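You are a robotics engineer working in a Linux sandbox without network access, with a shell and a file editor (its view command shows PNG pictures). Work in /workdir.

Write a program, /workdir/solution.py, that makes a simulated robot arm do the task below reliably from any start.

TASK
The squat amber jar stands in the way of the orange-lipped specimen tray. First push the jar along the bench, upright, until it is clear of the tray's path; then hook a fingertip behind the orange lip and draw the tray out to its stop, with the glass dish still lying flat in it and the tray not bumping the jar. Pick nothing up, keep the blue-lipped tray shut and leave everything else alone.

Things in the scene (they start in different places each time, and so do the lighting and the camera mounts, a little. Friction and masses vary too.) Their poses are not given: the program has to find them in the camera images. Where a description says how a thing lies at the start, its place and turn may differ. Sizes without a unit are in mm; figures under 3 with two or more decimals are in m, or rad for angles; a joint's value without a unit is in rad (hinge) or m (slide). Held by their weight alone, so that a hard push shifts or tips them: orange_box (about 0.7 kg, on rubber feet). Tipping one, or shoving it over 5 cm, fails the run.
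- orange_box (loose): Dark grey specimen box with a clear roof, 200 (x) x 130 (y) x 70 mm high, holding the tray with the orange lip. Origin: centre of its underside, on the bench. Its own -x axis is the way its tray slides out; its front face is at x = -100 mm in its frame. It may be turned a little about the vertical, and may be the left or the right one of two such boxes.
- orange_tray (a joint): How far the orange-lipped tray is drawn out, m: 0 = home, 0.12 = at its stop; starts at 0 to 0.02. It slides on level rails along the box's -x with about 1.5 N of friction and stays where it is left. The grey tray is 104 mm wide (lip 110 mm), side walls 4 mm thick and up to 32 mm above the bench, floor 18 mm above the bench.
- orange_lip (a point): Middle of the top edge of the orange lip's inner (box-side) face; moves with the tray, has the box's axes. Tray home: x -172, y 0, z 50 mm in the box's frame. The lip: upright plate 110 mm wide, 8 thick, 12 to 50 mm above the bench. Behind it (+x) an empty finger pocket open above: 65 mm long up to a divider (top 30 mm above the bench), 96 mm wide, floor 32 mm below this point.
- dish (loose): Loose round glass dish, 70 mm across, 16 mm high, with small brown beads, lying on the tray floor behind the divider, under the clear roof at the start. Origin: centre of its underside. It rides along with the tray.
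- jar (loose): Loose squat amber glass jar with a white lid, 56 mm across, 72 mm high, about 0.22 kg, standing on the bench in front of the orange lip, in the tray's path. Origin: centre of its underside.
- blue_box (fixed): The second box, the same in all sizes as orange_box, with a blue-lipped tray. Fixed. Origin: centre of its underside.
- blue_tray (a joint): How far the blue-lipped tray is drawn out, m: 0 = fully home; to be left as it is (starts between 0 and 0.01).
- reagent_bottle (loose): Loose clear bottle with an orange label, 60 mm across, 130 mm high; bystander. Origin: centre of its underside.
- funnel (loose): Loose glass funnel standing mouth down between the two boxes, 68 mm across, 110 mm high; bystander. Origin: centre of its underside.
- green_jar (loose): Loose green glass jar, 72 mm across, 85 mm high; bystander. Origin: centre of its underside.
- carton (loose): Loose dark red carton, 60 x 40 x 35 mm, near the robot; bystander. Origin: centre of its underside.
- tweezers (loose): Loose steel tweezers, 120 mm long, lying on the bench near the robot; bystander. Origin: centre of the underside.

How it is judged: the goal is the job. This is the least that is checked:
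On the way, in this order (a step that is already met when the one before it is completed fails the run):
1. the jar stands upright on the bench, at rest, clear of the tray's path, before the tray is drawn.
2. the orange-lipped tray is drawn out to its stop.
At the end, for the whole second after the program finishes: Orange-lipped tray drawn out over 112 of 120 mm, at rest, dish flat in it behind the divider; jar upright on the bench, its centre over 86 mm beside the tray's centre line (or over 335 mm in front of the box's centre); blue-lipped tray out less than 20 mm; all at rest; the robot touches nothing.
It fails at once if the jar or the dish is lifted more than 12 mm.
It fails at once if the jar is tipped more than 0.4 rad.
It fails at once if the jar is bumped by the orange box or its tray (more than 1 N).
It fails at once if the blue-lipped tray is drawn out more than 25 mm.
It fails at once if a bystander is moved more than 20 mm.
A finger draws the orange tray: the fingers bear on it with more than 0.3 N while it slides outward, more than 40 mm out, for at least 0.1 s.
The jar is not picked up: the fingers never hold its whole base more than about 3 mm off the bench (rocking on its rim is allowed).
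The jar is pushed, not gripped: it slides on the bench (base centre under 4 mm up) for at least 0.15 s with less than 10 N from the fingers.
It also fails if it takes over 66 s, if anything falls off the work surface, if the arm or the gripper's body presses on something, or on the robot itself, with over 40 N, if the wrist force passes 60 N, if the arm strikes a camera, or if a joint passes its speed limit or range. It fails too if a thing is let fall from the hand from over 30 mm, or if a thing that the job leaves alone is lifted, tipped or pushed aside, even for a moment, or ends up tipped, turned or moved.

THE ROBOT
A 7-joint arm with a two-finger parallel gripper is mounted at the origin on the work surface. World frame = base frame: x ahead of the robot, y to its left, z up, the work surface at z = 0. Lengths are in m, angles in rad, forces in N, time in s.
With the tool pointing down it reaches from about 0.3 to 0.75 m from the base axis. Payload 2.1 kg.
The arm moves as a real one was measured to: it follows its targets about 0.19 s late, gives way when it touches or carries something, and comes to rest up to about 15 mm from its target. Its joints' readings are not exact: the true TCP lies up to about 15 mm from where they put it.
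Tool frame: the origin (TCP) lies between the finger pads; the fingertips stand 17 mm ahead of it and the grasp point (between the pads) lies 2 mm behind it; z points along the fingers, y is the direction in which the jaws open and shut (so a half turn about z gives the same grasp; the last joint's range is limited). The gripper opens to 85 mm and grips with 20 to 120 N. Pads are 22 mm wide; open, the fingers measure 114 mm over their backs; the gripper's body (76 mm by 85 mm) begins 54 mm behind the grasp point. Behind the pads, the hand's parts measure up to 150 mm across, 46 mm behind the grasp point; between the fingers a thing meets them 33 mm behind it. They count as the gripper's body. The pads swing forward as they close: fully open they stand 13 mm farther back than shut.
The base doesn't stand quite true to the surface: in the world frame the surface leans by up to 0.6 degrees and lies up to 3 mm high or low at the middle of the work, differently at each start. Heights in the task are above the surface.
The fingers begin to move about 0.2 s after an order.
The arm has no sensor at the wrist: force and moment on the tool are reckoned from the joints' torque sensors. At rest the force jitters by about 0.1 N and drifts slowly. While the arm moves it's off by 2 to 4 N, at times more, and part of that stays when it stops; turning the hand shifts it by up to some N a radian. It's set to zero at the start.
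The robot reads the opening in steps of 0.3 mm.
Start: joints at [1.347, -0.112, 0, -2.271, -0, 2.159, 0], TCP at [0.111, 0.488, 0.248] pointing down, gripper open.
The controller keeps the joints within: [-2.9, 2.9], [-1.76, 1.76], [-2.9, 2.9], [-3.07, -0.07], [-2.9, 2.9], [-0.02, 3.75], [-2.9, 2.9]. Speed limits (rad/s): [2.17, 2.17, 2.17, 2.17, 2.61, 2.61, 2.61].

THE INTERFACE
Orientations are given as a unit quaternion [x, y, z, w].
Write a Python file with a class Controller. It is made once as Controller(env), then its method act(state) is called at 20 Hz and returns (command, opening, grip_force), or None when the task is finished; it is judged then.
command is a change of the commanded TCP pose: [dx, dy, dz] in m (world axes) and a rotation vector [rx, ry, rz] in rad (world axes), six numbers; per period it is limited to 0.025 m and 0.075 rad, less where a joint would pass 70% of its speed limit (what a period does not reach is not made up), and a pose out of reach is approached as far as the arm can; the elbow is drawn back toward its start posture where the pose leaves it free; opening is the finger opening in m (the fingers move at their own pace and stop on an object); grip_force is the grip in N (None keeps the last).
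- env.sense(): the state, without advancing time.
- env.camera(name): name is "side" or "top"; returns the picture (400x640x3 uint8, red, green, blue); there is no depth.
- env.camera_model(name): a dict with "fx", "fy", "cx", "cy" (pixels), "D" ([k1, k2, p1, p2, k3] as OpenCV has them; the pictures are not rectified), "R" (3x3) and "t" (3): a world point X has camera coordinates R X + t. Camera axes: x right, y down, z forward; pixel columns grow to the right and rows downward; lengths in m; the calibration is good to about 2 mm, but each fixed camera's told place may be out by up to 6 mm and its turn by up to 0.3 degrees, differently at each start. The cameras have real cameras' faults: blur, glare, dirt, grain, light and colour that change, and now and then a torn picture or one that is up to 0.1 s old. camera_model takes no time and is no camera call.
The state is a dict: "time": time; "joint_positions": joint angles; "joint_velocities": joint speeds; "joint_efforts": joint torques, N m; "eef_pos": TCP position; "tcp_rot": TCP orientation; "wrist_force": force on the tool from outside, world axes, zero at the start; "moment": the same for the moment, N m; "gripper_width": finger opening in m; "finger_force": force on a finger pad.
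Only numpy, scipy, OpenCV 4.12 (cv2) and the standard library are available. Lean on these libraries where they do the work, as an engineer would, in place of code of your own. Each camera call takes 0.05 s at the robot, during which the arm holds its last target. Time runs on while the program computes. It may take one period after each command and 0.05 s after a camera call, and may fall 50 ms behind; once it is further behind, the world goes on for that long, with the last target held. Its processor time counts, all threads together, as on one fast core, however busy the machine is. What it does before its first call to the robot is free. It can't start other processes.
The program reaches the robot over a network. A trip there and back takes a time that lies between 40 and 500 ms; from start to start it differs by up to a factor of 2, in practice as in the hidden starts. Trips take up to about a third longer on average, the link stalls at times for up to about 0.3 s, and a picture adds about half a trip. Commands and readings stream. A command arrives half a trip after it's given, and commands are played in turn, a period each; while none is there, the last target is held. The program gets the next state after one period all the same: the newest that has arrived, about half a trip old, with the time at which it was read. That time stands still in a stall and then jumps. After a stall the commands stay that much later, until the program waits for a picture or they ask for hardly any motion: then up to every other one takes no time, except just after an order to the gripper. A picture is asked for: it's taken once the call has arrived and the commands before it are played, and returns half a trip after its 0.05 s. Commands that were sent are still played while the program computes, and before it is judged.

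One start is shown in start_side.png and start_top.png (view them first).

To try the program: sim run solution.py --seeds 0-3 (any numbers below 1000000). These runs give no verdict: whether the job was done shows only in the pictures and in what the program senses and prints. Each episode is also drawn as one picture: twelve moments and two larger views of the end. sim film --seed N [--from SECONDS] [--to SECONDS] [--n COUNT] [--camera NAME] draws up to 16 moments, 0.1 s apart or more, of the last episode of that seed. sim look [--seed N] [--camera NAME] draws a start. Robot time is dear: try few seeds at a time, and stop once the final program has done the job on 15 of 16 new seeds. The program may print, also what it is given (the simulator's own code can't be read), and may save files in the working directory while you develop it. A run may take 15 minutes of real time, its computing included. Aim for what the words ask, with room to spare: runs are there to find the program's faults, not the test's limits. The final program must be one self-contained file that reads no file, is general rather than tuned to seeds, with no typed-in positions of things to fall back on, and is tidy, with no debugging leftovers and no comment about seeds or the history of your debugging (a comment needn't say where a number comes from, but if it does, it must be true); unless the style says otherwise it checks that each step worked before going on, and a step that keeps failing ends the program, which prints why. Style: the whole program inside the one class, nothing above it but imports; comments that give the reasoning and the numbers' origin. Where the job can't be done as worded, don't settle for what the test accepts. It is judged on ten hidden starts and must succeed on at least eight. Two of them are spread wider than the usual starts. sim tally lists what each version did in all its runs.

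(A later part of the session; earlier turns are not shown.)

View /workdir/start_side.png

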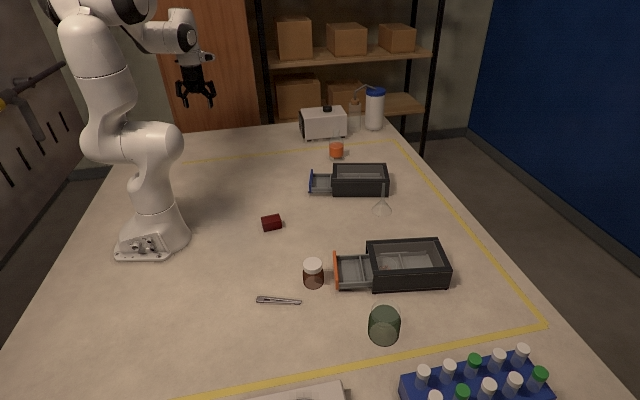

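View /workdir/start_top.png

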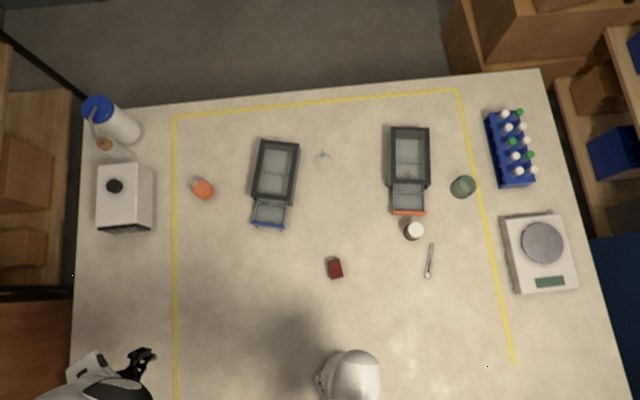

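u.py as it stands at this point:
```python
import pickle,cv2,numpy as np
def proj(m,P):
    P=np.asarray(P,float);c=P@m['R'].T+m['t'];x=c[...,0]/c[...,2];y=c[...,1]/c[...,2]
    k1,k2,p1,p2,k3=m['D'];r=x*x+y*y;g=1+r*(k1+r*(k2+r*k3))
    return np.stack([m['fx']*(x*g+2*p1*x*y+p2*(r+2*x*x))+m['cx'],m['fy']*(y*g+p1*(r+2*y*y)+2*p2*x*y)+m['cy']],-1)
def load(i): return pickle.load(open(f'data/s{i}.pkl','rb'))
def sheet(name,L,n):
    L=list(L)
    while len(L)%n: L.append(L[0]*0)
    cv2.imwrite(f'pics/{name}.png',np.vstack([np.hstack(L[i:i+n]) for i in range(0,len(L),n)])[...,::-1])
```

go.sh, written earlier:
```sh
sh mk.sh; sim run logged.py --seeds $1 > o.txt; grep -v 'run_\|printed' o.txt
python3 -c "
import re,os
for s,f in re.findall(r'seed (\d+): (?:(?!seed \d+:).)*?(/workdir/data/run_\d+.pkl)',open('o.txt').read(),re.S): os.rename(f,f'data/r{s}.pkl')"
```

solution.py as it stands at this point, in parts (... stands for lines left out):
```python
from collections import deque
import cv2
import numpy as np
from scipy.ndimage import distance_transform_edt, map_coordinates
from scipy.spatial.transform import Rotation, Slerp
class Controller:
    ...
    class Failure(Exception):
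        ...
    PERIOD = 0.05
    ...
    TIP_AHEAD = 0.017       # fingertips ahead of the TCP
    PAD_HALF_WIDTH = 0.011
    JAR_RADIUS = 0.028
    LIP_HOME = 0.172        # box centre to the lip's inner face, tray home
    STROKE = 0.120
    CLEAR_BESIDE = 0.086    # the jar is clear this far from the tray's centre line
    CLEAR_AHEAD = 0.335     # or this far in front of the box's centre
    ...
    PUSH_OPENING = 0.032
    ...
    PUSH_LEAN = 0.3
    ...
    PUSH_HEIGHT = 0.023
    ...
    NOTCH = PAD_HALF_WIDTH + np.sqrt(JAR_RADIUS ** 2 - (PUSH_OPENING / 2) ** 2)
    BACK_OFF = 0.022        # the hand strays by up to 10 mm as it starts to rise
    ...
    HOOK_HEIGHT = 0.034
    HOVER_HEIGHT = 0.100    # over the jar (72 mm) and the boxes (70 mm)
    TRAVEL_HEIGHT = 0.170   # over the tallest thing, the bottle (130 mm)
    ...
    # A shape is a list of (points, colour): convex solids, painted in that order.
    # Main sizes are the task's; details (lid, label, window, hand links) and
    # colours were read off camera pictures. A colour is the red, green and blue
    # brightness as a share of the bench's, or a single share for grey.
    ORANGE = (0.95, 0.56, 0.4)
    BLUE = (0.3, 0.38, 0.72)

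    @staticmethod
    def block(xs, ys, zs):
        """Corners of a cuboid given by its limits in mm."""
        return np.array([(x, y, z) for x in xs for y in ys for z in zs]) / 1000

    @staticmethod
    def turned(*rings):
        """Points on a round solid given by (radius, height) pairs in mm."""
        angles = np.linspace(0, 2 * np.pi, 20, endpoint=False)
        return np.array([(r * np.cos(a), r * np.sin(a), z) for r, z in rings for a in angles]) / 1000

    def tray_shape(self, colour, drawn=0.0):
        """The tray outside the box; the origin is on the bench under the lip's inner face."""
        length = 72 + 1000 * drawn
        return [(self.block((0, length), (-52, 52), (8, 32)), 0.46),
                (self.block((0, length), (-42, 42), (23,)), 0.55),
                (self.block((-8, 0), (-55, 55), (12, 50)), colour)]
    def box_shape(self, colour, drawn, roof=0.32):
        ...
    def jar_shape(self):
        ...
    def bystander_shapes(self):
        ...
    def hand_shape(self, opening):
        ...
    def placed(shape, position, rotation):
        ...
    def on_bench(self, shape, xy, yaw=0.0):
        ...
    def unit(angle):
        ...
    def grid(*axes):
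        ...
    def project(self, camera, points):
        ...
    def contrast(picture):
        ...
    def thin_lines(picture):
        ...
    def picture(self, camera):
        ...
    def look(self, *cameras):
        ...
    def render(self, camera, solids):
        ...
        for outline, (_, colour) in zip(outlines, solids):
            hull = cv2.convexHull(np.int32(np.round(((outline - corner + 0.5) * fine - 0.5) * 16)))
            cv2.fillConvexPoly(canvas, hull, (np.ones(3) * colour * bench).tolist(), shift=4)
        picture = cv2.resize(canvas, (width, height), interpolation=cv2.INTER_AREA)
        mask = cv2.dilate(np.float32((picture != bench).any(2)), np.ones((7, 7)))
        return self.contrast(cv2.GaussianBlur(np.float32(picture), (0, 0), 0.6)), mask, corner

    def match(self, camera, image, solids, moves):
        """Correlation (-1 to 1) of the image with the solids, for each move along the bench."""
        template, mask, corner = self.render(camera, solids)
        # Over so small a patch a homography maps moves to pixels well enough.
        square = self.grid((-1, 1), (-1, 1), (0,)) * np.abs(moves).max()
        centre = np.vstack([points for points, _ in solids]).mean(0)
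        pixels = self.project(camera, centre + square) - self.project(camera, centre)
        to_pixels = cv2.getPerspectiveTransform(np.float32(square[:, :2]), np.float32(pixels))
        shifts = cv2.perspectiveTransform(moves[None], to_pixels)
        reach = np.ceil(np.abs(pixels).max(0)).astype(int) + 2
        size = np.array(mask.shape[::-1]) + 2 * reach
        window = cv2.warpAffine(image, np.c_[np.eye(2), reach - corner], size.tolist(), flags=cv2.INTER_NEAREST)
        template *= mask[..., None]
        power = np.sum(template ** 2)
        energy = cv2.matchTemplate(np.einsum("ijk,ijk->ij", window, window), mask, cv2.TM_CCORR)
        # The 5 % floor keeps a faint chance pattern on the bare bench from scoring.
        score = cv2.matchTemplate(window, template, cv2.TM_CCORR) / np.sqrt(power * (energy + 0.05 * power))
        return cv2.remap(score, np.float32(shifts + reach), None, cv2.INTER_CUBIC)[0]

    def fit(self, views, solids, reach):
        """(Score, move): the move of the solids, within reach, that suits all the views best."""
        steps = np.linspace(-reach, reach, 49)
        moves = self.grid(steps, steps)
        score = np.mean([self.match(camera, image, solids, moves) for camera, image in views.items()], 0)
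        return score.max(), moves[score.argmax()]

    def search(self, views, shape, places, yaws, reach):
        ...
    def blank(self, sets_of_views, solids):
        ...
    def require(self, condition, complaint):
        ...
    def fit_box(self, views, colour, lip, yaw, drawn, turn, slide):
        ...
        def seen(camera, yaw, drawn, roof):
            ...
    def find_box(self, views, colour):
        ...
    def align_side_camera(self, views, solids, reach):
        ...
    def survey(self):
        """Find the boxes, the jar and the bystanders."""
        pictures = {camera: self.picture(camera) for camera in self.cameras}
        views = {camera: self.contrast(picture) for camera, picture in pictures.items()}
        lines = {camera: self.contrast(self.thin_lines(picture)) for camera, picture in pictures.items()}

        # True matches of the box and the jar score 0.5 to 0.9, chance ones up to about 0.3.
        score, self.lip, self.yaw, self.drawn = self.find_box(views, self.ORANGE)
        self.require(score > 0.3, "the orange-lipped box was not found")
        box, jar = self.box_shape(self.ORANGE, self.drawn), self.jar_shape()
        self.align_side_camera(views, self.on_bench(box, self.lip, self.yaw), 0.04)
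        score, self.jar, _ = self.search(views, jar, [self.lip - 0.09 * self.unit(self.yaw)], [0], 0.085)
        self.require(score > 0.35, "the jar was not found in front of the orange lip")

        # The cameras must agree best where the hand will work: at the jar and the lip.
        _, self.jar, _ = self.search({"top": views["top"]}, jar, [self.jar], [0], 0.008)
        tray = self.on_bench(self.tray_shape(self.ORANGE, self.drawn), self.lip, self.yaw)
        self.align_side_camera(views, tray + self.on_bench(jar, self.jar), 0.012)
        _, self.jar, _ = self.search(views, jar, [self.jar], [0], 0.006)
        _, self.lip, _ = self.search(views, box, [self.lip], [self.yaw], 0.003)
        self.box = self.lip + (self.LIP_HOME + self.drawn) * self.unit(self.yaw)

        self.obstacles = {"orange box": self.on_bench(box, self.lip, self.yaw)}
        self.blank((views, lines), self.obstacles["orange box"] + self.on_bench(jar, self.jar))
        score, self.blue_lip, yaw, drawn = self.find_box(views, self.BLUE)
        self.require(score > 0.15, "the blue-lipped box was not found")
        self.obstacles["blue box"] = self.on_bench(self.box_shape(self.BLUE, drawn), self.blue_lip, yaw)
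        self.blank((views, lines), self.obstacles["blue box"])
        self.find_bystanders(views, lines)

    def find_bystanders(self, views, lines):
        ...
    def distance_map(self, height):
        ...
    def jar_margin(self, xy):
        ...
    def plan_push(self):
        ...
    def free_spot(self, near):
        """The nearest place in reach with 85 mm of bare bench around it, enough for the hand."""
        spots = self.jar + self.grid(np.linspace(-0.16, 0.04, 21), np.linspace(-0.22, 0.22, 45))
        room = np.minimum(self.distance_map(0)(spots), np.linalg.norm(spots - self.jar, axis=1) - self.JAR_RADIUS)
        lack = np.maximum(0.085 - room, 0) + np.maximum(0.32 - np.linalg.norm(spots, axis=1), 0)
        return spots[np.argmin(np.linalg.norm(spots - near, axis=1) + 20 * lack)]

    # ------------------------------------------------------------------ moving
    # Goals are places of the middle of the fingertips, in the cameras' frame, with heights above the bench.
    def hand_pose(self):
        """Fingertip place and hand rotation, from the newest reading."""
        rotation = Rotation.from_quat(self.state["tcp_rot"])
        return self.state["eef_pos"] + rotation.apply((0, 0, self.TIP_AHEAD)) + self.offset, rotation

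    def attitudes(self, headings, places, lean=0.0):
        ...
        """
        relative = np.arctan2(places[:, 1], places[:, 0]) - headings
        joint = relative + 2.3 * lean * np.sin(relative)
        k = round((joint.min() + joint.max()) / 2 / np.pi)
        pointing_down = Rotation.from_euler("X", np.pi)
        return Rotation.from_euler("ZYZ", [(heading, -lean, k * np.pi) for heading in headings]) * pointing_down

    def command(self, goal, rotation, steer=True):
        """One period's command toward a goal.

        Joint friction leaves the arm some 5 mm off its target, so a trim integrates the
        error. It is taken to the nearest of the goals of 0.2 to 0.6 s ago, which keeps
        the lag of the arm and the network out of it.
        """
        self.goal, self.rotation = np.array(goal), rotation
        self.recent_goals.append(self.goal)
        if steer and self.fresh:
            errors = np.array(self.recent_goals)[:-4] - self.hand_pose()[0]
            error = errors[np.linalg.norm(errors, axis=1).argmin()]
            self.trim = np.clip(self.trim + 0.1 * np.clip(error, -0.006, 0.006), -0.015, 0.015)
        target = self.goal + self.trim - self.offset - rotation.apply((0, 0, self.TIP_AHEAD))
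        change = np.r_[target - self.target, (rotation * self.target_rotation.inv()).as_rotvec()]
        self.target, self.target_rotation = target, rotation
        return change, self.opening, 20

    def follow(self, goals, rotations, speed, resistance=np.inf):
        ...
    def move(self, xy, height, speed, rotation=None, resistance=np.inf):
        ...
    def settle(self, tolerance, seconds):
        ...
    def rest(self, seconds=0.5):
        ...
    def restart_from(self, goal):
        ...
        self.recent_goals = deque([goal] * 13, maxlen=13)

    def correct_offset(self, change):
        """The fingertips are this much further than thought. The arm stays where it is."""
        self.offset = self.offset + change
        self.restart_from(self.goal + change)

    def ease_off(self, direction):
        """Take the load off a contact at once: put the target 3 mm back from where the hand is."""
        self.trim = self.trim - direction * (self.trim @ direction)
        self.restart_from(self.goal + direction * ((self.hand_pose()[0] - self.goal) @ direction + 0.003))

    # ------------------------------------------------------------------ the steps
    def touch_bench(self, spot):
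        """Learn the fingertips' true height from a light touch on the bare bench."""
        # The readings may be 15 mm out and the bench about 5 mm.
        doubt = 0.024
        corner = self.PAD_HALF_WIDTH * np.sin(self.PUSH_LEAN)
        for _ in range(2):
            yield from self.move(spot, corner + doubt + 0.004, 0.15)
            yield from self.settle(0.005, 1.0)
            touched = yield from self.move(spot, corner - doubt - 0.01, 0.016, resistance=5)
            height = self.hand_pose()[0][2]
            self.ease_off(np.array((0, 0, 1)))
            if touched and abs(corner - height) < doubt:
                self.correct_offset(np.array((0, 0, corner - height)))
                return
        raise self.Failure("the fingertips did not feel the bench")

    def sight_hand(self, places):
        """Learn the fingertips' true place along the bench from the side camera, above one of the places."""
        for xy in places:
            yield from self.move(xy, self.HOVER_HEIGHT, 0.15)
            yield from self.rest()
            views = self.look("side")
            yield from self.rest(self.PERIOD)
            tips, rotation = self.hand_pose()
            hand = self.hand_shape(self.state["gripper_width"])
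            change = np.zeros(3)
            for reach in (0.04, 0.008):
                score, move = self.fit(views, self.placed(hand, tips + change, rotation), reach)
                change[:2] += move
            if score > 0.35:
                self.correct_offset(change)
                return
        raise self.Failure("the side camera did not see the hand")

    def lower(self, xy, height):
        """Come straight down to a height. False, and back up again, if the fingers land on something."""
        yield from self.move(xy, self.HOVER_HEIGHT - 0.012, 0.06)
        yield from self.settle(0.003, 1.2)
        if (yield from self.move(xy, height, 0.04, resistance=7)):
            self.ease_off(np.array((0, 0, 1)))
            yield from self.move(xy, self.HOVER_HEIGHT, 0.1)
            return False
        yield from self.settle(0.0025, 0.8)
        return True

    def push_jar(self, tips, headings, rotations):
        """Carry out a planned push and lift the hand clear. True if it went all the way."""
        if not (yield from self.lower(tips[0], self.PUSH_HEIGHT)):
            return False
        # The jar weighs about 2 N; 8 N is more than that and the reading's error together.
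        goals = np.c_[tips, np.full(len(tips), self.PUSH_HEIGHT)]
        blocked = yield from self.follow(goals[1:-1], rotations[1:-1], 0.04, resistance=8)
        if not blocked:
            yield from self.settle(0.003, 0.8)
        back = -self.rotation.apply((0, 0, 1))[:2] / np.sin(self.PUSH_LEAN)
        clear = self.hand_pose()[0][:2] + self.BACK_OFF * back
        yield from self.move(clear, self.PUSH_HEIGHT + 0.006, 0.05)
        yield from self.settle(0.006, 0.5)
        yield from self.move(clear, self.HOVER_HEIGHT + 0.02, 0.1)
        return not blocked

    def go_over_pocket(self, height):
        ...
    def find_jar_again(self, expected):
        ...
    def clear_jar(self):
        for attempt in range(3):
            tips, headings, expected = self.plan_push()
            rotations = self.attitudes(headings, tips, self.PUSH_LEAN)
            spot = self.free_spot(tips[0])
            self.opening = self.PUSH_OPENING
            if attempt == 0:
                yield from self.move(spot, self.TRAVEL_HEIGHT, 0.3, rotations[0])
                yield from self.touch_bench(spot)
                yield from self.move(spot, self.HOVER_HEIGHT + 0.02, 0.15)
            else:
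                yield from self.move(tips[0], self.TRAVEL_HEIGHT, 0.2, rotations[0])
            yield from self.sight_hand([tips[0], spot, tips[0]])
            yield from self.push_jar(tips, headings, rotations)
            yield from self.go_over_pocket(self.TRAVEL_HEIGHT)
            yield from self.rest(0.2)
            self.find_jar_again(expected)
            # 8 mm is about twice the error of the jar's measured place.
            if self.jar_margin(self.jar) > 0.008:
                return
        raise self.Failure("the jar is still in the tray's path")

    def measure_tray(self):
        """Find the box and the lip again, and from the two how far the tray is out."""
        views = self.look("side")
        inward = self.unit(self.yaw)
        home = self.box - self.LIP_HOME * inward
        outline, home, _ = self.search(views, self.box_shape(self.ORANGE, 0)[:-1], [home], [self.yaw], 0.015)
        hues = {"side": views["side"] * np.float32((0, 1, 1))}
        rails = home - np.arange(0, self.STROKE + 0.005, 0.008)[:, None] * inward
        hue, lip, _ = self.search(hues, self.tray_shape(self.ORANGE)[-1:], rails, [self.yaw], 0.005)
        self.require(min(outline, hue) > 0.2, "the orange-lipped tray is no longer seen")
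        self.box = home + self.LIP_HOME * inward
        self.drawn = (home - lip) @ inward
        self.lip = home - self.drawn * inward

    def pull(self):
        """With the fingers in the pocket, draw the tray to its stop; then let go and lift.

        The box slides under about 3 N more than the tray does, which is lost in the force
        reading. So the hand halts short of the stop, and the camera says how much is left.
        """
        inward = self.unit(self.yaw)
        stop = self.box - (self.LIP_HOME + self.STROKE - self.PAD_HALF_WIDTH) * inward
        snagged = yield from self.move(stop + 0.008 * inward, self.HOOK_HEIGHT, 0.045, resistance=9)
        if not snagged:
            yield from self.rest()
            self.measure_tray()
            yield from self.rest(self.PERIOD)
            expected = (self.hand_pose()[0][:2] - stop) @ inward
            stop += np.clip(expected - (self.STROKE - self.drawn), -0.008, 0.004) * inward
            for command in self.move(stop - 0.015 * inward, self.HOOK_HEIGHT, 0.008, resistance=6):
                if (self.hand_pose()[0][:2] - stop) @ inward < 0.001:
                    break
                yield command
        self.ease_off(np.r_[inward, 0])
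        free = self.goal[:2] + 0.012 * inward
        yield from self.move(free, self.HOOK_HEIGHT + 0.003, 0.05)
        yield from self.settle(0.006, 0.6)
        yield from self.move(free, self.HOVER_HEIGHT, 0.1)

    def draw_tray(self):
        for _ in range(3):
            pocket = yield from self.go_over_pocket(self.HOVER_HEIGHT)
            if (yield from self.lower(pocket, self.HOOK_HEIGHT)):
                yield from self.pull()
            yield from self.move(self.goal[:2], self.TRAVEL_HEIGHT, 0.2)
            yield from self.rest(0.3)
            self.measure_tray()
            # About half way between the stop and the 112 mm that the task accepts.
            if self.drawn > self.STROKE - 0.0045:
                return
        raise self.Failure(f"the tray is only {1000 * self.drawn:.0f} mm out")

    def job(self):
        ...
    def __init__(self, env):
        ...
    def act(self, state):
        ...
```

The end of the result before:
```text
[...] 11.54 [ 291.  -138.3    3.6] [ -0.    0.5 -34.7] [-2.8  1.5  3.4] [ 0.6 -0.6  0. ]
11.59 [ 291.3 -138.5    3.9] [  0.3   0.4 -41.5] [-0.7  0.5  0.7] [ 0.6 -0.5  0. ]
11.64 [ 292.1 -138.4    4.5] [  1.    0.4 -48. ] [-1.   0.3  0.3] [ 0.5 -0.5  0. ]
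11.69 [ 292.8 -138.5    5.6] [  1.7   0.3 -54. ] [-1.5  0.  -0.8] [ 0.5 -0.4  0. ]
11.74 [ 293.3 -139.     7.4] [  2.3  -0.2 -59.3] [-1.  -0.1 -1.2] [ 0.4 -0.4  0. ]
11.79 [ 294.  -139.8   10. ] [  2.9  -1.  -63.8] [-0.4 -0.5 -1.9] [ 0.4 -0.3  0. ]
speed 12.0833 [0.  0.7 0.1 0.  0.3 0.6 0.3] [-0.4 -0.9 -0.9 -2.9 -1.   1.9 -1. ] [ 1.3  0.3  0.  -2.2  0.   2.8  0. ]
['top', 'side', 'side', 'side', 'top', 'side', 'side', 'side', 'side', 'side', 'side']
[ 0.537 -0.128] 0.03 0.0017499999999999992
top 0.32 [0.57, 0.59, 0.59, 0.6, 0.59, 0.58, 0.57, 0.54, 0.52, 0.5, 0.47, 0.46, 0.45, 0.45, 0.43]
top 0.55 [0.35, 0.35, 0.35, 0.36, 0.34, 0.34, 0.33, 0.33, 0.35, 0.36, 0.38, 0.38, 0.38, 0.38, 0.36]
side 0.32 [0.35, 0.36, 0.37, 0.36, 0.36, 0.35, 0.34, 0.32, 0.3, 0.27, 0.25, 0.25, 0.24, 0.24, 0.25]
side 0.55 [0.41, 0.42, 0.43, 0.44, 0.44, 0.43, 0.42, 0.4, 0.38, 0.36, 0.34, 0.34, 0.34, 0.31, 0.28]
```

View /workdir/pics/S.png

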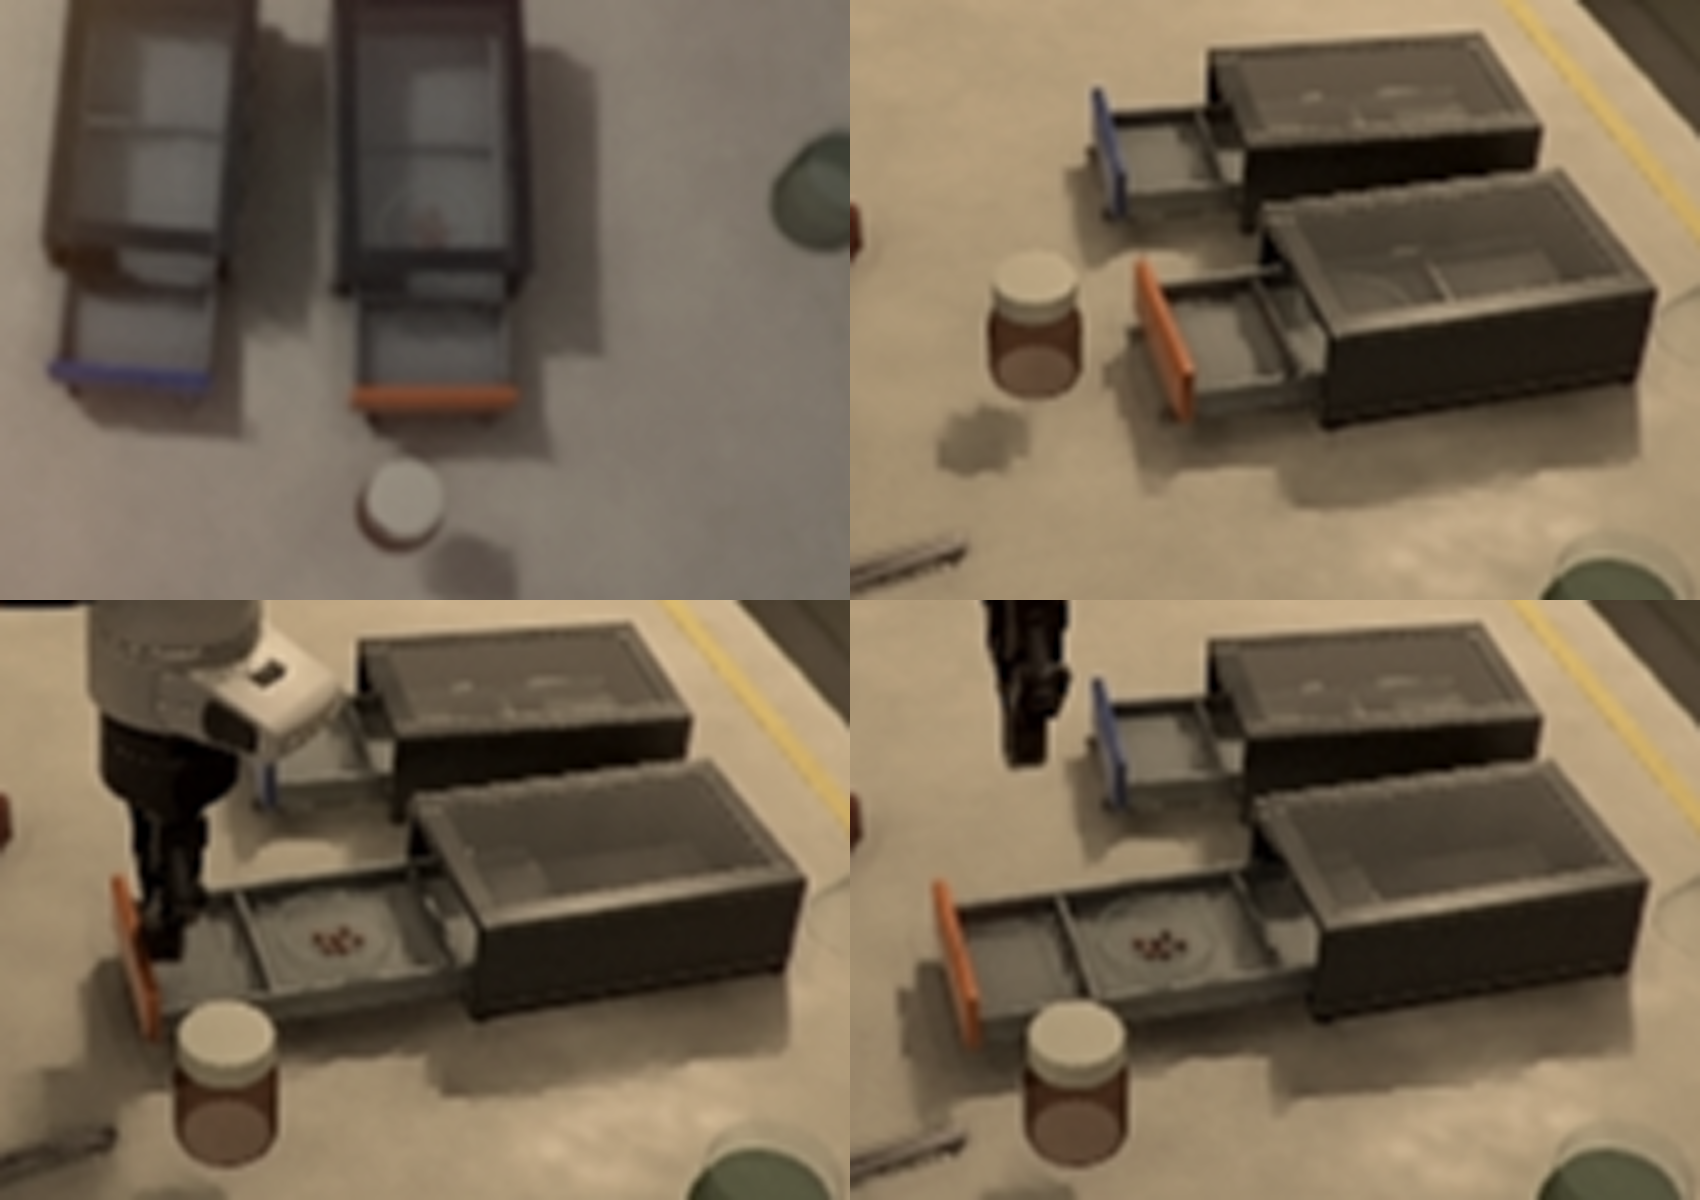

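```bash
cd /workdir; cat > t4.py <<'E'
from u import *
from dev import Controller as C
cv2.setNumThreads(1)
np.set_printoptions(suppress=True,precision=1,linewidth=200)
B=C.block
def hand(p,o):
    g=500*o
    sh=[(B((-p['bx'],p['bx']),(-p['by'],p['by']),(-150,-p['bz'])),.15),(B((-19,19),(-20,20),(-100,-p['pz'])),.15)]
    L=[[B((-11,11),(g,g+p['f0']),(0,)),B((-11,11),(g,g+p['f1']),(-40,-p['fz']))],[B((-13,13),(g+2,g+p['ky']),(-p['k1'],-p['k0']))],
    [B((-19,19),(g+p['i0'],g+p['i1']),(-p['iz'],)),B((-19,19),(7,19),(-95,))],[B((-13,13),(g+p['o0'],g+p['o1']),(-p['oz'],)),B((-13,13),(p['o2'],p['o3']),(-p['oz2'],))],
    [B((-10,10),(30,p['o2']+6),(-p['d0'],-p['d1']))]]
    for l in L: sh+=[(np.vstack(l)*(1,s,1),.15) for s in(-1,1)]
    return sh
p=dict(bx=30,by=36,bz=82,pz=70,f0=8,f1=13,fz=30,ky=30,k1=50,k0=38,i0=1,i1=12,iz=42,o0=20,o1=33,oz=45,o2=50,o3=66,oz2=92,d0=90,d1=100)
D=[]
from scipy.spatial.transform import Rotation as R
for i in(0,1,3,12,16):
    q=pickle.load(open(f'data/r{i}.pkl','rb'))['pics'][2];c=C.__new__(C);c.cameras={'side':q[4]}
    D.append([c,{'side':c.contrast(q[1])},q[2],R.from_quat(q[3]['tcp_rot']),q[3]['gripper_width']])
l,P,m=pickle.load(open('exp.pkl','rb'))
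for q in P[1:5]:
    c=C.__new__(C);c.cameras=m;r=R.from_quat(q[0]['tcp_rot']);D.append([c,{'side':c.contrast(q[1])},q[0]['eef_pos']+r.apply((0,0,.017))-(0,0,.003),r,.03])
for d in D: d[2]=d[2]+(*d[0].fit(d[1],d[0].placed(d[0].hand_shape(d[4]),d[2],d[3]),.03)[1],0)
def F(p): return [c.fit(v,c.placed(hand(p,o),t,r),.012) for c,v,t,r,o in D]
f=lambda p:np.mean([a[0] for a in F(p)])
from multiprocessing import Pool
with Pool(4) as Q:
  for it in range(7):
    for k in p:
        c=[{**p,k:p[k]+a} for a in(0,-1,1,-2,2,-4,4,7)];r=Q.map(f,c);p=c[int(np.argmax(r))]
    c=[{k:v+a*(k in('bz','pz','k1','k0','iz','oz','oz2','d0','d1')) for k,v in p.items()} for a in range(-4,5)];r=Q.map(f,c);p=c[int(np.argmax(r))]
    print(max(r))
print(p);print([(round(float(a),2),b*1e3) for a,b in F(p)])
for i in(0,3):
  l=pickle.load(open(f'data/r{i}.pkl','rb'))['log']
  for r in l[:480:20]: print('%.1f'%r[0],r[4:7]*1e3,r[13:])
E
OMP_NUM_THREADS=1 OPENBLAS_NUM_THREADS=1 python3 t4.py
```

```text
Traceback (most recent call last):
  File "/workdir/t4.py", line 30, in <module>
    c=[{**p,k:p[k]+a} for a in(0,-1,1,-2,2,-4,4,7)];r=Q.map(f,c);p=c[int(np.argmax(r))]
                                                      ~~~~~^^^^^
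_pickle.PicklingError: Can't pickle <function <lambda> at 0x7f0a77ed0fe0>: attribute lookup <lambda> on __main__ failed
```

```bash
cd /workdir; sed -i 's/^f=lambda p:/def f(p): return /' t4.py; OMP_NUM_THREADS=1 OPENBLAS_NUM_THREADS=1 python3 t4.py
```

```text
0.61979014
0.62737966
0.63597345
0.63686275
0.6368858
0.6369269
0.6371082
{'bx': 17, 'by': 36, 'bz': 83, 'pz': 70, 'f0': 13, 'f1': 14, 'fz': 39, 'ky': 27, 'k1': 42, 'k0': 38, 'i0': 3, 'i1': 12, 'iz': 42, 'o0': 23, 'o1': 31, 'oz': 40, 'o2': 46, 'o3': 66, 'oz2': 87, 'd0': 94, 'd1': 93}
[(0.6, array([-1. ,  3.5])), (0.7, array([0.5, 3. ])), (0.68, array([0.5, 2. ])), (0.6, array([1., 2.])), (0.63, array([-1.,  2.])), (0.61, array([1., 3.])), (0.63, array([0.5, 2. ])), (0.63, array([ 0., -2.])), (0.64, array([1. , 2.5]))]
0.0 [111.2 488.  232.1] [ 1.3 -0.1 -0.  -2.3 -0.   2.2  0. ]
4.9 [208.2 368.6 207. ] [ 1.2 -0.4 -0.2 -2.6 -0.   2.3 -0.3]
5.9 [340.7 147.5 170.2] [ 0.9 -0.6 -0.7 -2.8 -0.1  2.5 -1.1]
6.9 [343.1 145.6  85.1] [ 1.1 -0.3 -0.9 -2.9  0.1  2.8 -1.4]
8.0 [348.6 139.5  31.2] [ 1.8 -0.2 -1.6 -2.9  0.5  2.9 -1.7]
8.9 [348.4 139.4  17.3] [ 2.1 -0.2 -1.8 -2.9  0.4  3.  -1.7]
9.9 [347.3 142.3   3.6] [ 2.2 -0.3 -2.  -2.9  0.4  3.1 -1.6]
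10.9 [353.5 143.5  79.7] [ 1.1 -0.3 -0.9 -2.9  0.1  2.8 -1.4]
11.9 [398.5 176.2  86.4] [ 1.2 -0.1 -0.8 -2.7  0.6  2.7 -1.6]
13.4 [415.5 186.   76.1] [ 0.9 -0.  -0.6 -2.7  0.7  2.7 -1.7]
14.4 [413.2 179.8  74.1] [ 0.8 -0.  -0.4 -2.7  0.7  2.7 -1.7]
15.4 [402.9 180.3  65.5] [ 0.7 -0.  -0.3 -2.7  0.7  2.7 -1.8]
16.4 [409.3 179.5  26.8] [ 0.5  0.1 -0.2 -2.6  0.9  2.8 -1.9]
17.4 [413.6 197.8  17.8] [ 0.5  0.2 -0.  -2.6  0.9  2.8 -2. ]
18.4 [417.  236.6  18.1] [ 0.4  0.2  0.  -2.5  0.9  2.8 -1.9]
19.4 [421.7 274.6  18.5] [ 0.4  0.3  0.1 -2.5  0.8  2.8 -1.7]
20.4 [425.8 311.3  18.9] [ 0.4  0.3  0.2 -2.4  0.8  2.8 -1.6]
21.4 [427.1 333.8  18.4] [ 0.5  0.3  0.2 -2.4  0.7  2.9 -1.5]
22.4 [431.5 324.1  17. ] [ 0.4  0.3  0.2 -2.4  0.7  2.9 -1.5]
23.4 [427.1 318.7  23.4] [ 0.4  0.3  0.2 -2.4  0.7  2.9 -1.5]
24.4 [426.4 308.4 108.5] [ 0.4  0.1  0.2 -2.5  0.6  2.7 -1.4]
25.4 [464.  273.5 123.7] [ 0.4  0.1  0.1 -2.4  0.2  2.6 -0.4]
27.5 [509.4 234.8 146.3] [ 0.5  0.1 -0.  -2.2  0.   2.4  0.5]
28.4 [508.  232.1  77.7] [ 0.5  0.3 -0.  -2.2  0.   2.5  0.5]
0.0 [111.2 488.  232.1] [ 1.3 -0.1 -0.  -2.3  0.   2.2  0. ]
5.4 [210.1 370.3 212. ] [ 1.2 -0.3 -0.1 -2.5 -0.1  2.1 -0.3]
6.4 [367.3 117.9 187.1] [ 0.8 -0.3 -0.4 -2.6 -0.4  2.1 -0.8]
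7.4 [448.9   6.7 158.5] [ 0.5 -0.1 -0.4 -2.5 -0.4  2.3 -1.1]
8.4 [446.7   4.8  39.2] [ 0.4  0.2 -0.3 -2.5 -0.5  2.6 -1. ]
9.4 [450.8   4.6  28. ] [ 0.4  0.2 -0.3 -2.5 -0.5  2.6 -1. ]
10.4 [450.7   4.8  11.8] [ 0.3  0.3 -0.2 -2.5 -0.5  2.6 -1. ]
11.4 [452.6   5.3   4.6] [ 0.3  0.3 -0.2 -2.5 -0.5  2.7 -1. ]
12.4 [461.9   4.8 111.5] [ 0.3  0.  -0.2 -2.5 -0.5  2.4 -1.1]
13.4 [458.9 -51.  103.1] [ 0.2  0.  -0.2 -2.5 -0.5  2.5 -1.2]
14.9 [457.8 -52.9  89. ] [ 0.1  0.1 -0.1 -2.5 -0.5  2.5 -1.2]
15.9 [460.3 -54.   64.1] [ 0.1  0.1 -0.1 -2.5 -0.5  2.6 -1.2]
16.9 [460.6 -52.   26.3] [ 0.1  0.2 -0.1 -2.5 -0.6  2.6 -1.1]
17.9 [462.3 -75.7  24. ] [ 0.1  0.2 -0.2 -2.5 -0.6  2.7 -1.1]
18.9 [ 460.  -114.    22.9] [ 0.   0.3 -0.2 -2.5 -0.6  2.7 -1.2]
19.9 [ 460.5 -154.    23. ] [-0.   0.3 -0.2 -2.5 -0.6  2.7 -1.3]
20.9 [ 460.5 -193.6   23.1] [-0.1  0.3 -0.2 -2.4 -0.6  2.7 -1.3]
21.9 [ 462.6 -205.3   22.9] [-0.1  0.3 -0.2 -2.4 -0.6  2.8 -1.4]
22.9 [ 464.1 -190.3   29. ] [-0.1  0.3 -0.2 -2.4 -0.6  2.8 -1.4]
23.9 [ 460.4 -185.3  120.3] [-0.1  0.  -0.2 -2.5 -0.5  2.5 -1.4]
24.9 [ 505.3 -161.3  146.1] [-0.1  0.1 -0.1 -2.3 -0.2  2.4 -1. ]
25.9 [ 564.4 -133.9  170.3] [-0.1  0.2 -0.1 -2.1  0.   2.3 -0.3]
27.7 [ 564.2 -131.9  107.1] [-0.2  0.3 -0.1 -2.1  0.   2.4 -0.3]
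28.7 [ 566.3 -128.7   91.3] [-0.2  0.3 -0.1 -2.1  0.   2.4 -0.3]
```

```bash
cd /workdir; python3 - <<'E'
s=open('dev.py').read()
def cut(a,b,new):
    global s
    i=s.index(a);j=s.index(b,i);s=s[:i]+new+s[j:]
def rep(a,b):
    global s
    assert a in s,a
    s=s.replace(a,b)
# track the box by its own first picture
rep('''solids, moves):
        """Correlation (-1 to 1) of the image with the solids, for each move along the bench."""
        template, mask, corner = self.render(camera, solids)
''','''solids, moves, earlier=None):
        """Correlation (-1 to 1) of the image with the solids, for each move along the bench.

        Given an earlier image, the solids' patch of it is used in place of a drawing.
        """
        template, mask, corner = self.render(camera, solids)
        if earlier is not None:
            template = self.patch(earlier, corner, np.array(mask.shape[::-1]))
''')
rep('''        size = np.array(mask.shape[::-1]) + 2 * reach
        window = cv2.warpAffine(image, np.c_[np.eye(2), reach - corner], size.tolist(), flags=cv2.INTER_NEAREST)
''','''        window = self.patch(image, corner - reach, mask.shape[::-1] + 2 * reach)
''')
rep("    def match(",'''    @staticmethod
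    def patch(image, corner, size):
        """A cut-out of the image, zero where it overhangs."""
        return cv2.warpAffine(image, np.c_[np.eye(2), -corner], size.tolist(), flags=cv2.INTER_NEAREST)

    def match(''')
rep("def fit(self, views, solids, reach):","def fit(self, views, solids, reach, earlier=None):")
rep("self.match(camera, image, solids, moves) for","self.match(camera, image, solids, moves, earlier) for")
rep('''        self.box = self.lip + (self.LIP_HOME + self.drawn) * self.unit(self.yaw)
''','''        self.box = self.lip + (self.LIP_HOME + self.drawn) * self.unit(self.yaw)
        self.first_box, self.first_side_view = self.box, views["side"].copy()
''')
cut("        home = self.box - self.LIP_HOME * inward\n","        hues = {\"side\"",'''        # The box's front is left out, as its look changes with the tray's travel.
        rear = self.on_bench([(self.block((-70, 100), (-65, 65), (2, 70)), 0.3)], self.first_box, self.yaw)
        outline, shift = self.fit(views, rear, 0.024, self.first_side_view)
        self.box = self.first_box + shift
        home = self.box - self.LIP_HOME * inward
''')
rep("'box moved', (home + self.LIP_HOME * inward - self.box) * 1e3","'box moved', shift * 1e3")
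rep("        self.box = home + self.LIP_HOME * inward\n","")
rep('''                return
        raise self.Failure(f"the tray is only''','''                return
            dragged = (self.first_box - self.box) @ self.unit(self.yaw)
            self.require(dragged < 0.004, f"the box follows the tray, seen {1000 * self.drawn:.0f} mm out")
        raise self.Failure(f"the tray is only''')
# gentler, upright touch
cut("        # The readings may be 15 mm out and","        raise self.Failure(\"the fingertips did not",'''        # The readings may be 15 mm out and the bench about 5 mm.
        doubt = 0.022
        for _ in range(2):
            yield from self.move(spot, doubt + 0.012, 0.15)
            yield from self.move(spot, doubt, 0.04)
            yield from self.settle(0.004, 0.8)
            # The arm answers 0.4 s late and yields about 3 N per mm, so 9 mm/s makes a touch of some 10 N.
            touched = yield from self.move(spot, -doubt - 0.006, 0.009, resistance=4)
            height = self.hand_pose()[0][2]
            self.ease_off(np.array((0, 0, 1)), 0.01)
            if touched and abs(height) < doubt - 0.002:
                self.correct_offset(np.array((0, 0, -height)))
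                return
''')
cut("    def ease_off","    # ------------------------------------------------------------------ the steps",'''    def ease_off(self, direction, distance):
        """Take the load off a contact at once: put the target that far back from where the hand is."""
        self.trim = self.trim - direction * (self.trim @ direction)
        self.restart_from(self.goal + direction * ((self.hand_pose()[0] - self.goal) @ direction + distance))

''')
rep("self.ease_off(np.array((0, 0, 1)))","self.ease_off(np.array((0, 0, 1)), 0.01)")
rep("self.ease_off(np.r_[inward, 0])","self.ease_off(np.r_[inward, 0], 0.003)")
cut("            spot = self.free_spot(tips[0])\n","            yield from self.push_jar",'''            upright = self.upright(rotations[0])
            self.opening = self.PUSH_OPENING
            if attempt == 0:
                spot = self.free_spot(tips[0])
                yield from self.move(spot, self.TRAVEL_HEIGHT, 0.3, upright)
                yield from self.touch_bench(spot)
                yield from self.move(spot, self.HOVER_HEIGHT + 0.02, 0.15)
            else:
                yield from self.move(tips[0], self.TRAVEL_HEIGHT, 0.2, upright)
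            yield from self.sight_hand([tips[0], tips[len(tips) // 2], tips[-1]], rotations[0])
''')
rep("def sight_hand(self, places):","def sight_hand(self, places, rotation):")
rep("self.move(xy, self.HOVER_HEIGHT, 0.15)\n            yield from self.rest()","self.move(xy, self.HOVER_HEIGHT, 0.15, rotation)\n            yield from self.rest()")
rep("tips, rotation = self.hand_pose()\n            hand","tips, actual = self.hand_pose()\n            hand")
rep("tips + change, rotation)","tips + change, actual)")
rep("    def command(",'''    @staticmethod
    def upright(rotation):
        """The rotation without its lean. Leaning while high up or near the base makes the elbow swing."""
        x, y, _ = rotation.apply((1, 0, 0))
        return Rotation.from_euler("ZX", (np.arctan2(y, x), np.pi))

    def command(''')
rep("self.move(clear, self.HOVER_HEIGHT + 0.02, 0.1)","self.follow([(*clear, 0.06), (*clear, self.HOVER_HEIGHT + 0.02)],\n                               Rotation.concatenate([self.rotation, self.upright(self.rotation)]), 0.1)")
cut('        """The nearest place in reach with 85','    # ------------------------------------------------------------------ moving','''        """The nearest place to touch the bench: 65 mm free around the fingertips, 90 mm around the knuckles."""
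        spots = self.jar + self.grid(np.linspace(-0.16, 0.02, 19), np.linspace(-0.22, 0.22, 45))
        to_tall = np.minimum(self.distance_map(0.02)(spots), np.linalg.norm(spots - self.jar, axis=1) - self.JAR_RADIUS)
        lack = np.maximum(0.065 - self.distance_map(0)(spots), 0.09 - to_tall).clip(0)
        # Close to its base the arm is folded almost to the elbow's limit, and stiffer.
        cramped = (0.39 - np.linalg.norm(spots, axis=1)).clip(0)
        return spots[np.argmin(np.linalg.norm(spots - near, axis=1) + 20 * lack + 60 * cramped ** 2)]

''')
open('dev.py','w').write(s)
E
sh go.sh 0,3,10,14,24,27
```

```text
seed 0: ran (40.38 s, 3.6 s of it while the program computed)
  peaks (forces smoothed over 0.04 s; joint_speed as a share of its limit): {'wrist_N': 8.93, 'joint_speed': 0.44}
    0.0 orange 0.67 -8.6 19.0 | 0.0 align 0.76 [-8.33 -1.67] | 0.0 jar 0.79 | 0.0 align 0.56 [0. 4.] | 0.0 blue 0.56 7.75 | 0.0 carton 0.87 | 0.0 green jar 0.28 | 0.0 bottle 0.57 | 0.0 tweezers 0.27 | 0.0 funnel 0.36 | 0.0 room [24.04 21.21 71.56 56.51] margin 39.41 0.0 140.0 18.0 | 13.8 hand 0.5 [ 3.67 16.33 -6.69] | 21.2 pushed 0.0 expect [431.05 367.94] | 25.9 jar again 0.86 [428.35 355.93] 0.35 [428.35 353.02] | 25.9 margin 24.55 | 34.5 tray 0.95 0.56 109.84 box moved [ 0. -1.] | 35.0 left 11.43 10.16 | 36.2 snag 0.0 past -0.83 | 38.7 tray 0.95 0.72 121.48 box moved [0. 0.] | Done: jar 25 mm clear of its limit, tray 121 mm out.
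seed 3: ran (42.43 s, 3.82 s of it while the program computed)
  peaks (forces smoothed over 0.04 s; joint_speed as a share of its limit): {'wrist_N': 7.61, 'joint_speed': 0.42}
    0.0 orange 0.57 1.72 1.75 | 0.0 align 0.36 [ -6.67 -15.  ] | 0.0 jar 0.53 | 0.0 align 0.51 [5.  7.5] | 0.0 blue 0.51 2.5 | 0.0 carton 0.81 | 0.0 green jar 0.65 | 0.0 bottle 0.21 | 0.0 tweezers 0.71 | 0.0 funnel 0.26 | 0.0 room [ 30.    35.    96.   193.79] margin 26.54 0.0 140.0 18.0 | 15.5 hand 0.6 [-2.33 10.33 -1.42] | 23.0 pushed 0.0 expect [ 460.41 -242.23] | 27.6 jar again 0.8 [ 457.62 -247.99] 0.74 [ 456.17 -252.37] | 27.6 margin 29.37 | 35.9 tray 0.92 0.52 103.23 box moved [0. 0.] | 36.4 left 16.46 16.77 | 38.3 snag 0.0 past -0.6 | 40.7 tray 0.9 0.72 115.07 box moved [-6. -1.] | Stopped: the box follows the tray, seen 115 mm out.
seed 10: ran (66.44 s, 3.47 s of it while the program computed)
  peaks (forces smoothed over 0.04 s; joint_speed as a share of its limit): {'wrist_N': 6.33, 'joint_speed': 0.41}
    0.0 orange 0.66 -6.02 18.25 | 0.0 align 0.73 [-1.67 10.  ] | 0.0 jar 0.78 | 0.0 align 0.58 [-1.   3.5] | 0.0 blue 0.55 6.25 | 0.0 carton 0.87 | 0.0 green jar 0.23 | 0.0 bottle 0.7 | 0.0 tweezers 0.28 | 0.0 funnel 0.45 | 0.0 room [18.24 15.   41.22 33.51] margin 16.63 0.25 80.0 18.0 | 15.8 hand 0.42 [-1.   19.   -6.38] | 21.6 pushed 0.0 expect [496.62 189.55] | 25.6 jar again 0.8 [493.88 177.9 ] 0.53 [497.4  176.23] | 25.6 margin 3.42 | 25.6 room [16.   26.37 42.01 35.67] margin 22.98 0.0 20.0 18.0 | 30.2 hand 0.44 [-1.33 20.67 -6.38] | 34.8 pushed 0.0 expect [493.74 195.73] | 39.2 jar again 0.8 [491.79 181.74] 0.4 [496.17 180.29] | 39.2 margin 7.03 | 39.2 room [16.28 22.15 32.79 24.39] margin 26.05 0.0 20.0 18.0 | 43.7 hand 0.41 [-1.   21.33 -6.38] | 48.5 pushed 0.0 expect [489.18 198.91] | 52.9 jar again 0.78 [487.63 188.18] 0.39 [493.47 186.72] | 52.9 margin 13.0 | 60.4 tray 0.92 0.65 105.39 box moved [-1.  0.] | 60.8 left 15.97 14.61 | 62.3 snag 0.0 past -0.82 | 64.8 tray 0.93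 0.72 119.28 box moved [-2.  0.] | Done: jar 13 mm clear of its limit, tray 119 mm out.
seed 14: ran (42.34 s, 3.69 s of it while the program computed)
  peaks (forces smoothed over 0.04 s; joint_speed as a share of its limit): {'wrist_N': 5.56, 'joint_speed': 0.38}
    0.0 orange 0.45 6.3 15.25 | 0.0 align 0.58 [-3.33 -8.33] | 0.0 jar 0.79 | 0.0 align 0.5 [ 2. -2.] | 0.0 blue 0.54 5.5 | 0.0 carton 0.83 | 0.0 green jar 0.73 | 0.0 bottle 0.12 | 0.0 tweezers 0.74 | 0.0 funnel 0.61 | 0.0 room [28.   34.64 98.34 80.77] margin 40.36 0.0 125.0 18.0 | 15.9 hand 0.53 [-5.   18.67 -3.95] | 23.2 pushed 0.0 expect [ 445.61 -393.9 ] | 27.8 jar again 0.84 [ 444.11 -397.65] 0.66 [ 444.11 -402.03] | 27.8 margin 41.65 | 35.8 tray 0.9 0.58 104.0 box moved [0. 0.] | 36.3 left 13.92 16.0 | 37.9 snag 0.0 past -0.92 | 40.5 tray 0.85 0.69 120.04 box moved [0. 0.] | Done: jar 42 mm clear of its limit, tray 120 mm out.
seed 24: ran (39.87 s, 3.65 s of it while the program computed)
  peaks (forces smoothed over 0.04 s; joint_speed as a share of its limit): {'wrist_N': 6.4, 'joint_speed': 0.43}
    0.0 orange 0.72 0.57 17.5 | 0.0 align 0.59 [  0. -20.] | 0.0 jar 0.76 | 0.0 align 0.5 [2. 1.] | 0.0 blue 0.52 7.0 | 0.0 carton 0.77 | 0.0 green jar 0.72 | 0.0 bottle 0.16 | 0.0 tweezers 0.58 | 0.0 funnel 0.28 | 0.0 room [ 20.35  13.12  81.39 160.24] margin 26.63 -0.75 125.0 10.0 | 14.6 hand 0.56 [-9.67 22.   -5.55] | 22.4 pushed 0.0 expect [ 415.08 -202.5 ] | 26.3 jar again 0.86 [ 414.3 -211.3] 0.86 [ 412.84 -211.3 ] | 26.3 margin 33.92 | 33.9 tray 0.92 0.44 104.57 box moved [-1.  0.] | 34.3 left 15.62 15.43 | 35.7 snag 0.0 past -0.76 | 38.2 tray 0.92 0.58 118.8 box moved [-1.  0.] | Done: jar 34 mm clear of its limit, tray 119 mm out.
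seed 27: ran (40.64 s, 3.47 s of it while the program computed)
  peaks (forces smoothed over 0.04 s; joint_speed as a share of its limit): {'wrist_N': 8.68, 'joint_speed': 0.41}
    0.0 orange 0.6 -2.86 18.25 | 0.0 align 0.66 [-8.33  0.  ] | 0.0 jar 0.83 | 0.0 align 0.52 [-1.5 -0.5] | 0.0 blue 0.54 4.75 | 0.0 carton 0.85 | 0.0 green jar 0.3 | 0.0 bottle 0.16 | 0.0 tweezers 0.67 | 0.0 funnel 0.69 | 0.0 room [ 32.    28.42 104.43 141.8 ] margin 31.0 0.0 110.0 18.0 | 14.7 hand 0.46 [ 2.33 11.   -6.06] | 22.4 pushed 0.0 expect [ 496.39 -217.48] | 27.0 jar again 0.87 [ 491.78 -225.07] 0.64 [ 494.7 -230.9] | 27.0 margin 37.12 | 34.8 tray 0.9 0.63 113.92 box moved [0. 0.] | 35.2 left 7.41 6.08 | 36.4 snag 0.0 past -0.78 | 38.9 tray 0.9 0.73 118.16 box moved [-1. -1.] | Done: jar 36 mm clear of its limit, tray 118 mm out.
seed 0 drawn, picture: /workdir/pics/film_41_0.png
seed 3 drawn, picture: /workdir/pics/film_41_3.png
seed 10 drawn, picture: /workdir/pics/film_41_10.png
seed 14 drawn, picture: /workdir/pics/film_41_14.png
seed 24 drawn, picture: /workdir/pics/film_41_24.png
seed 27 drawn, picture: /workdir/pics/film_41_27.png
6 run
```

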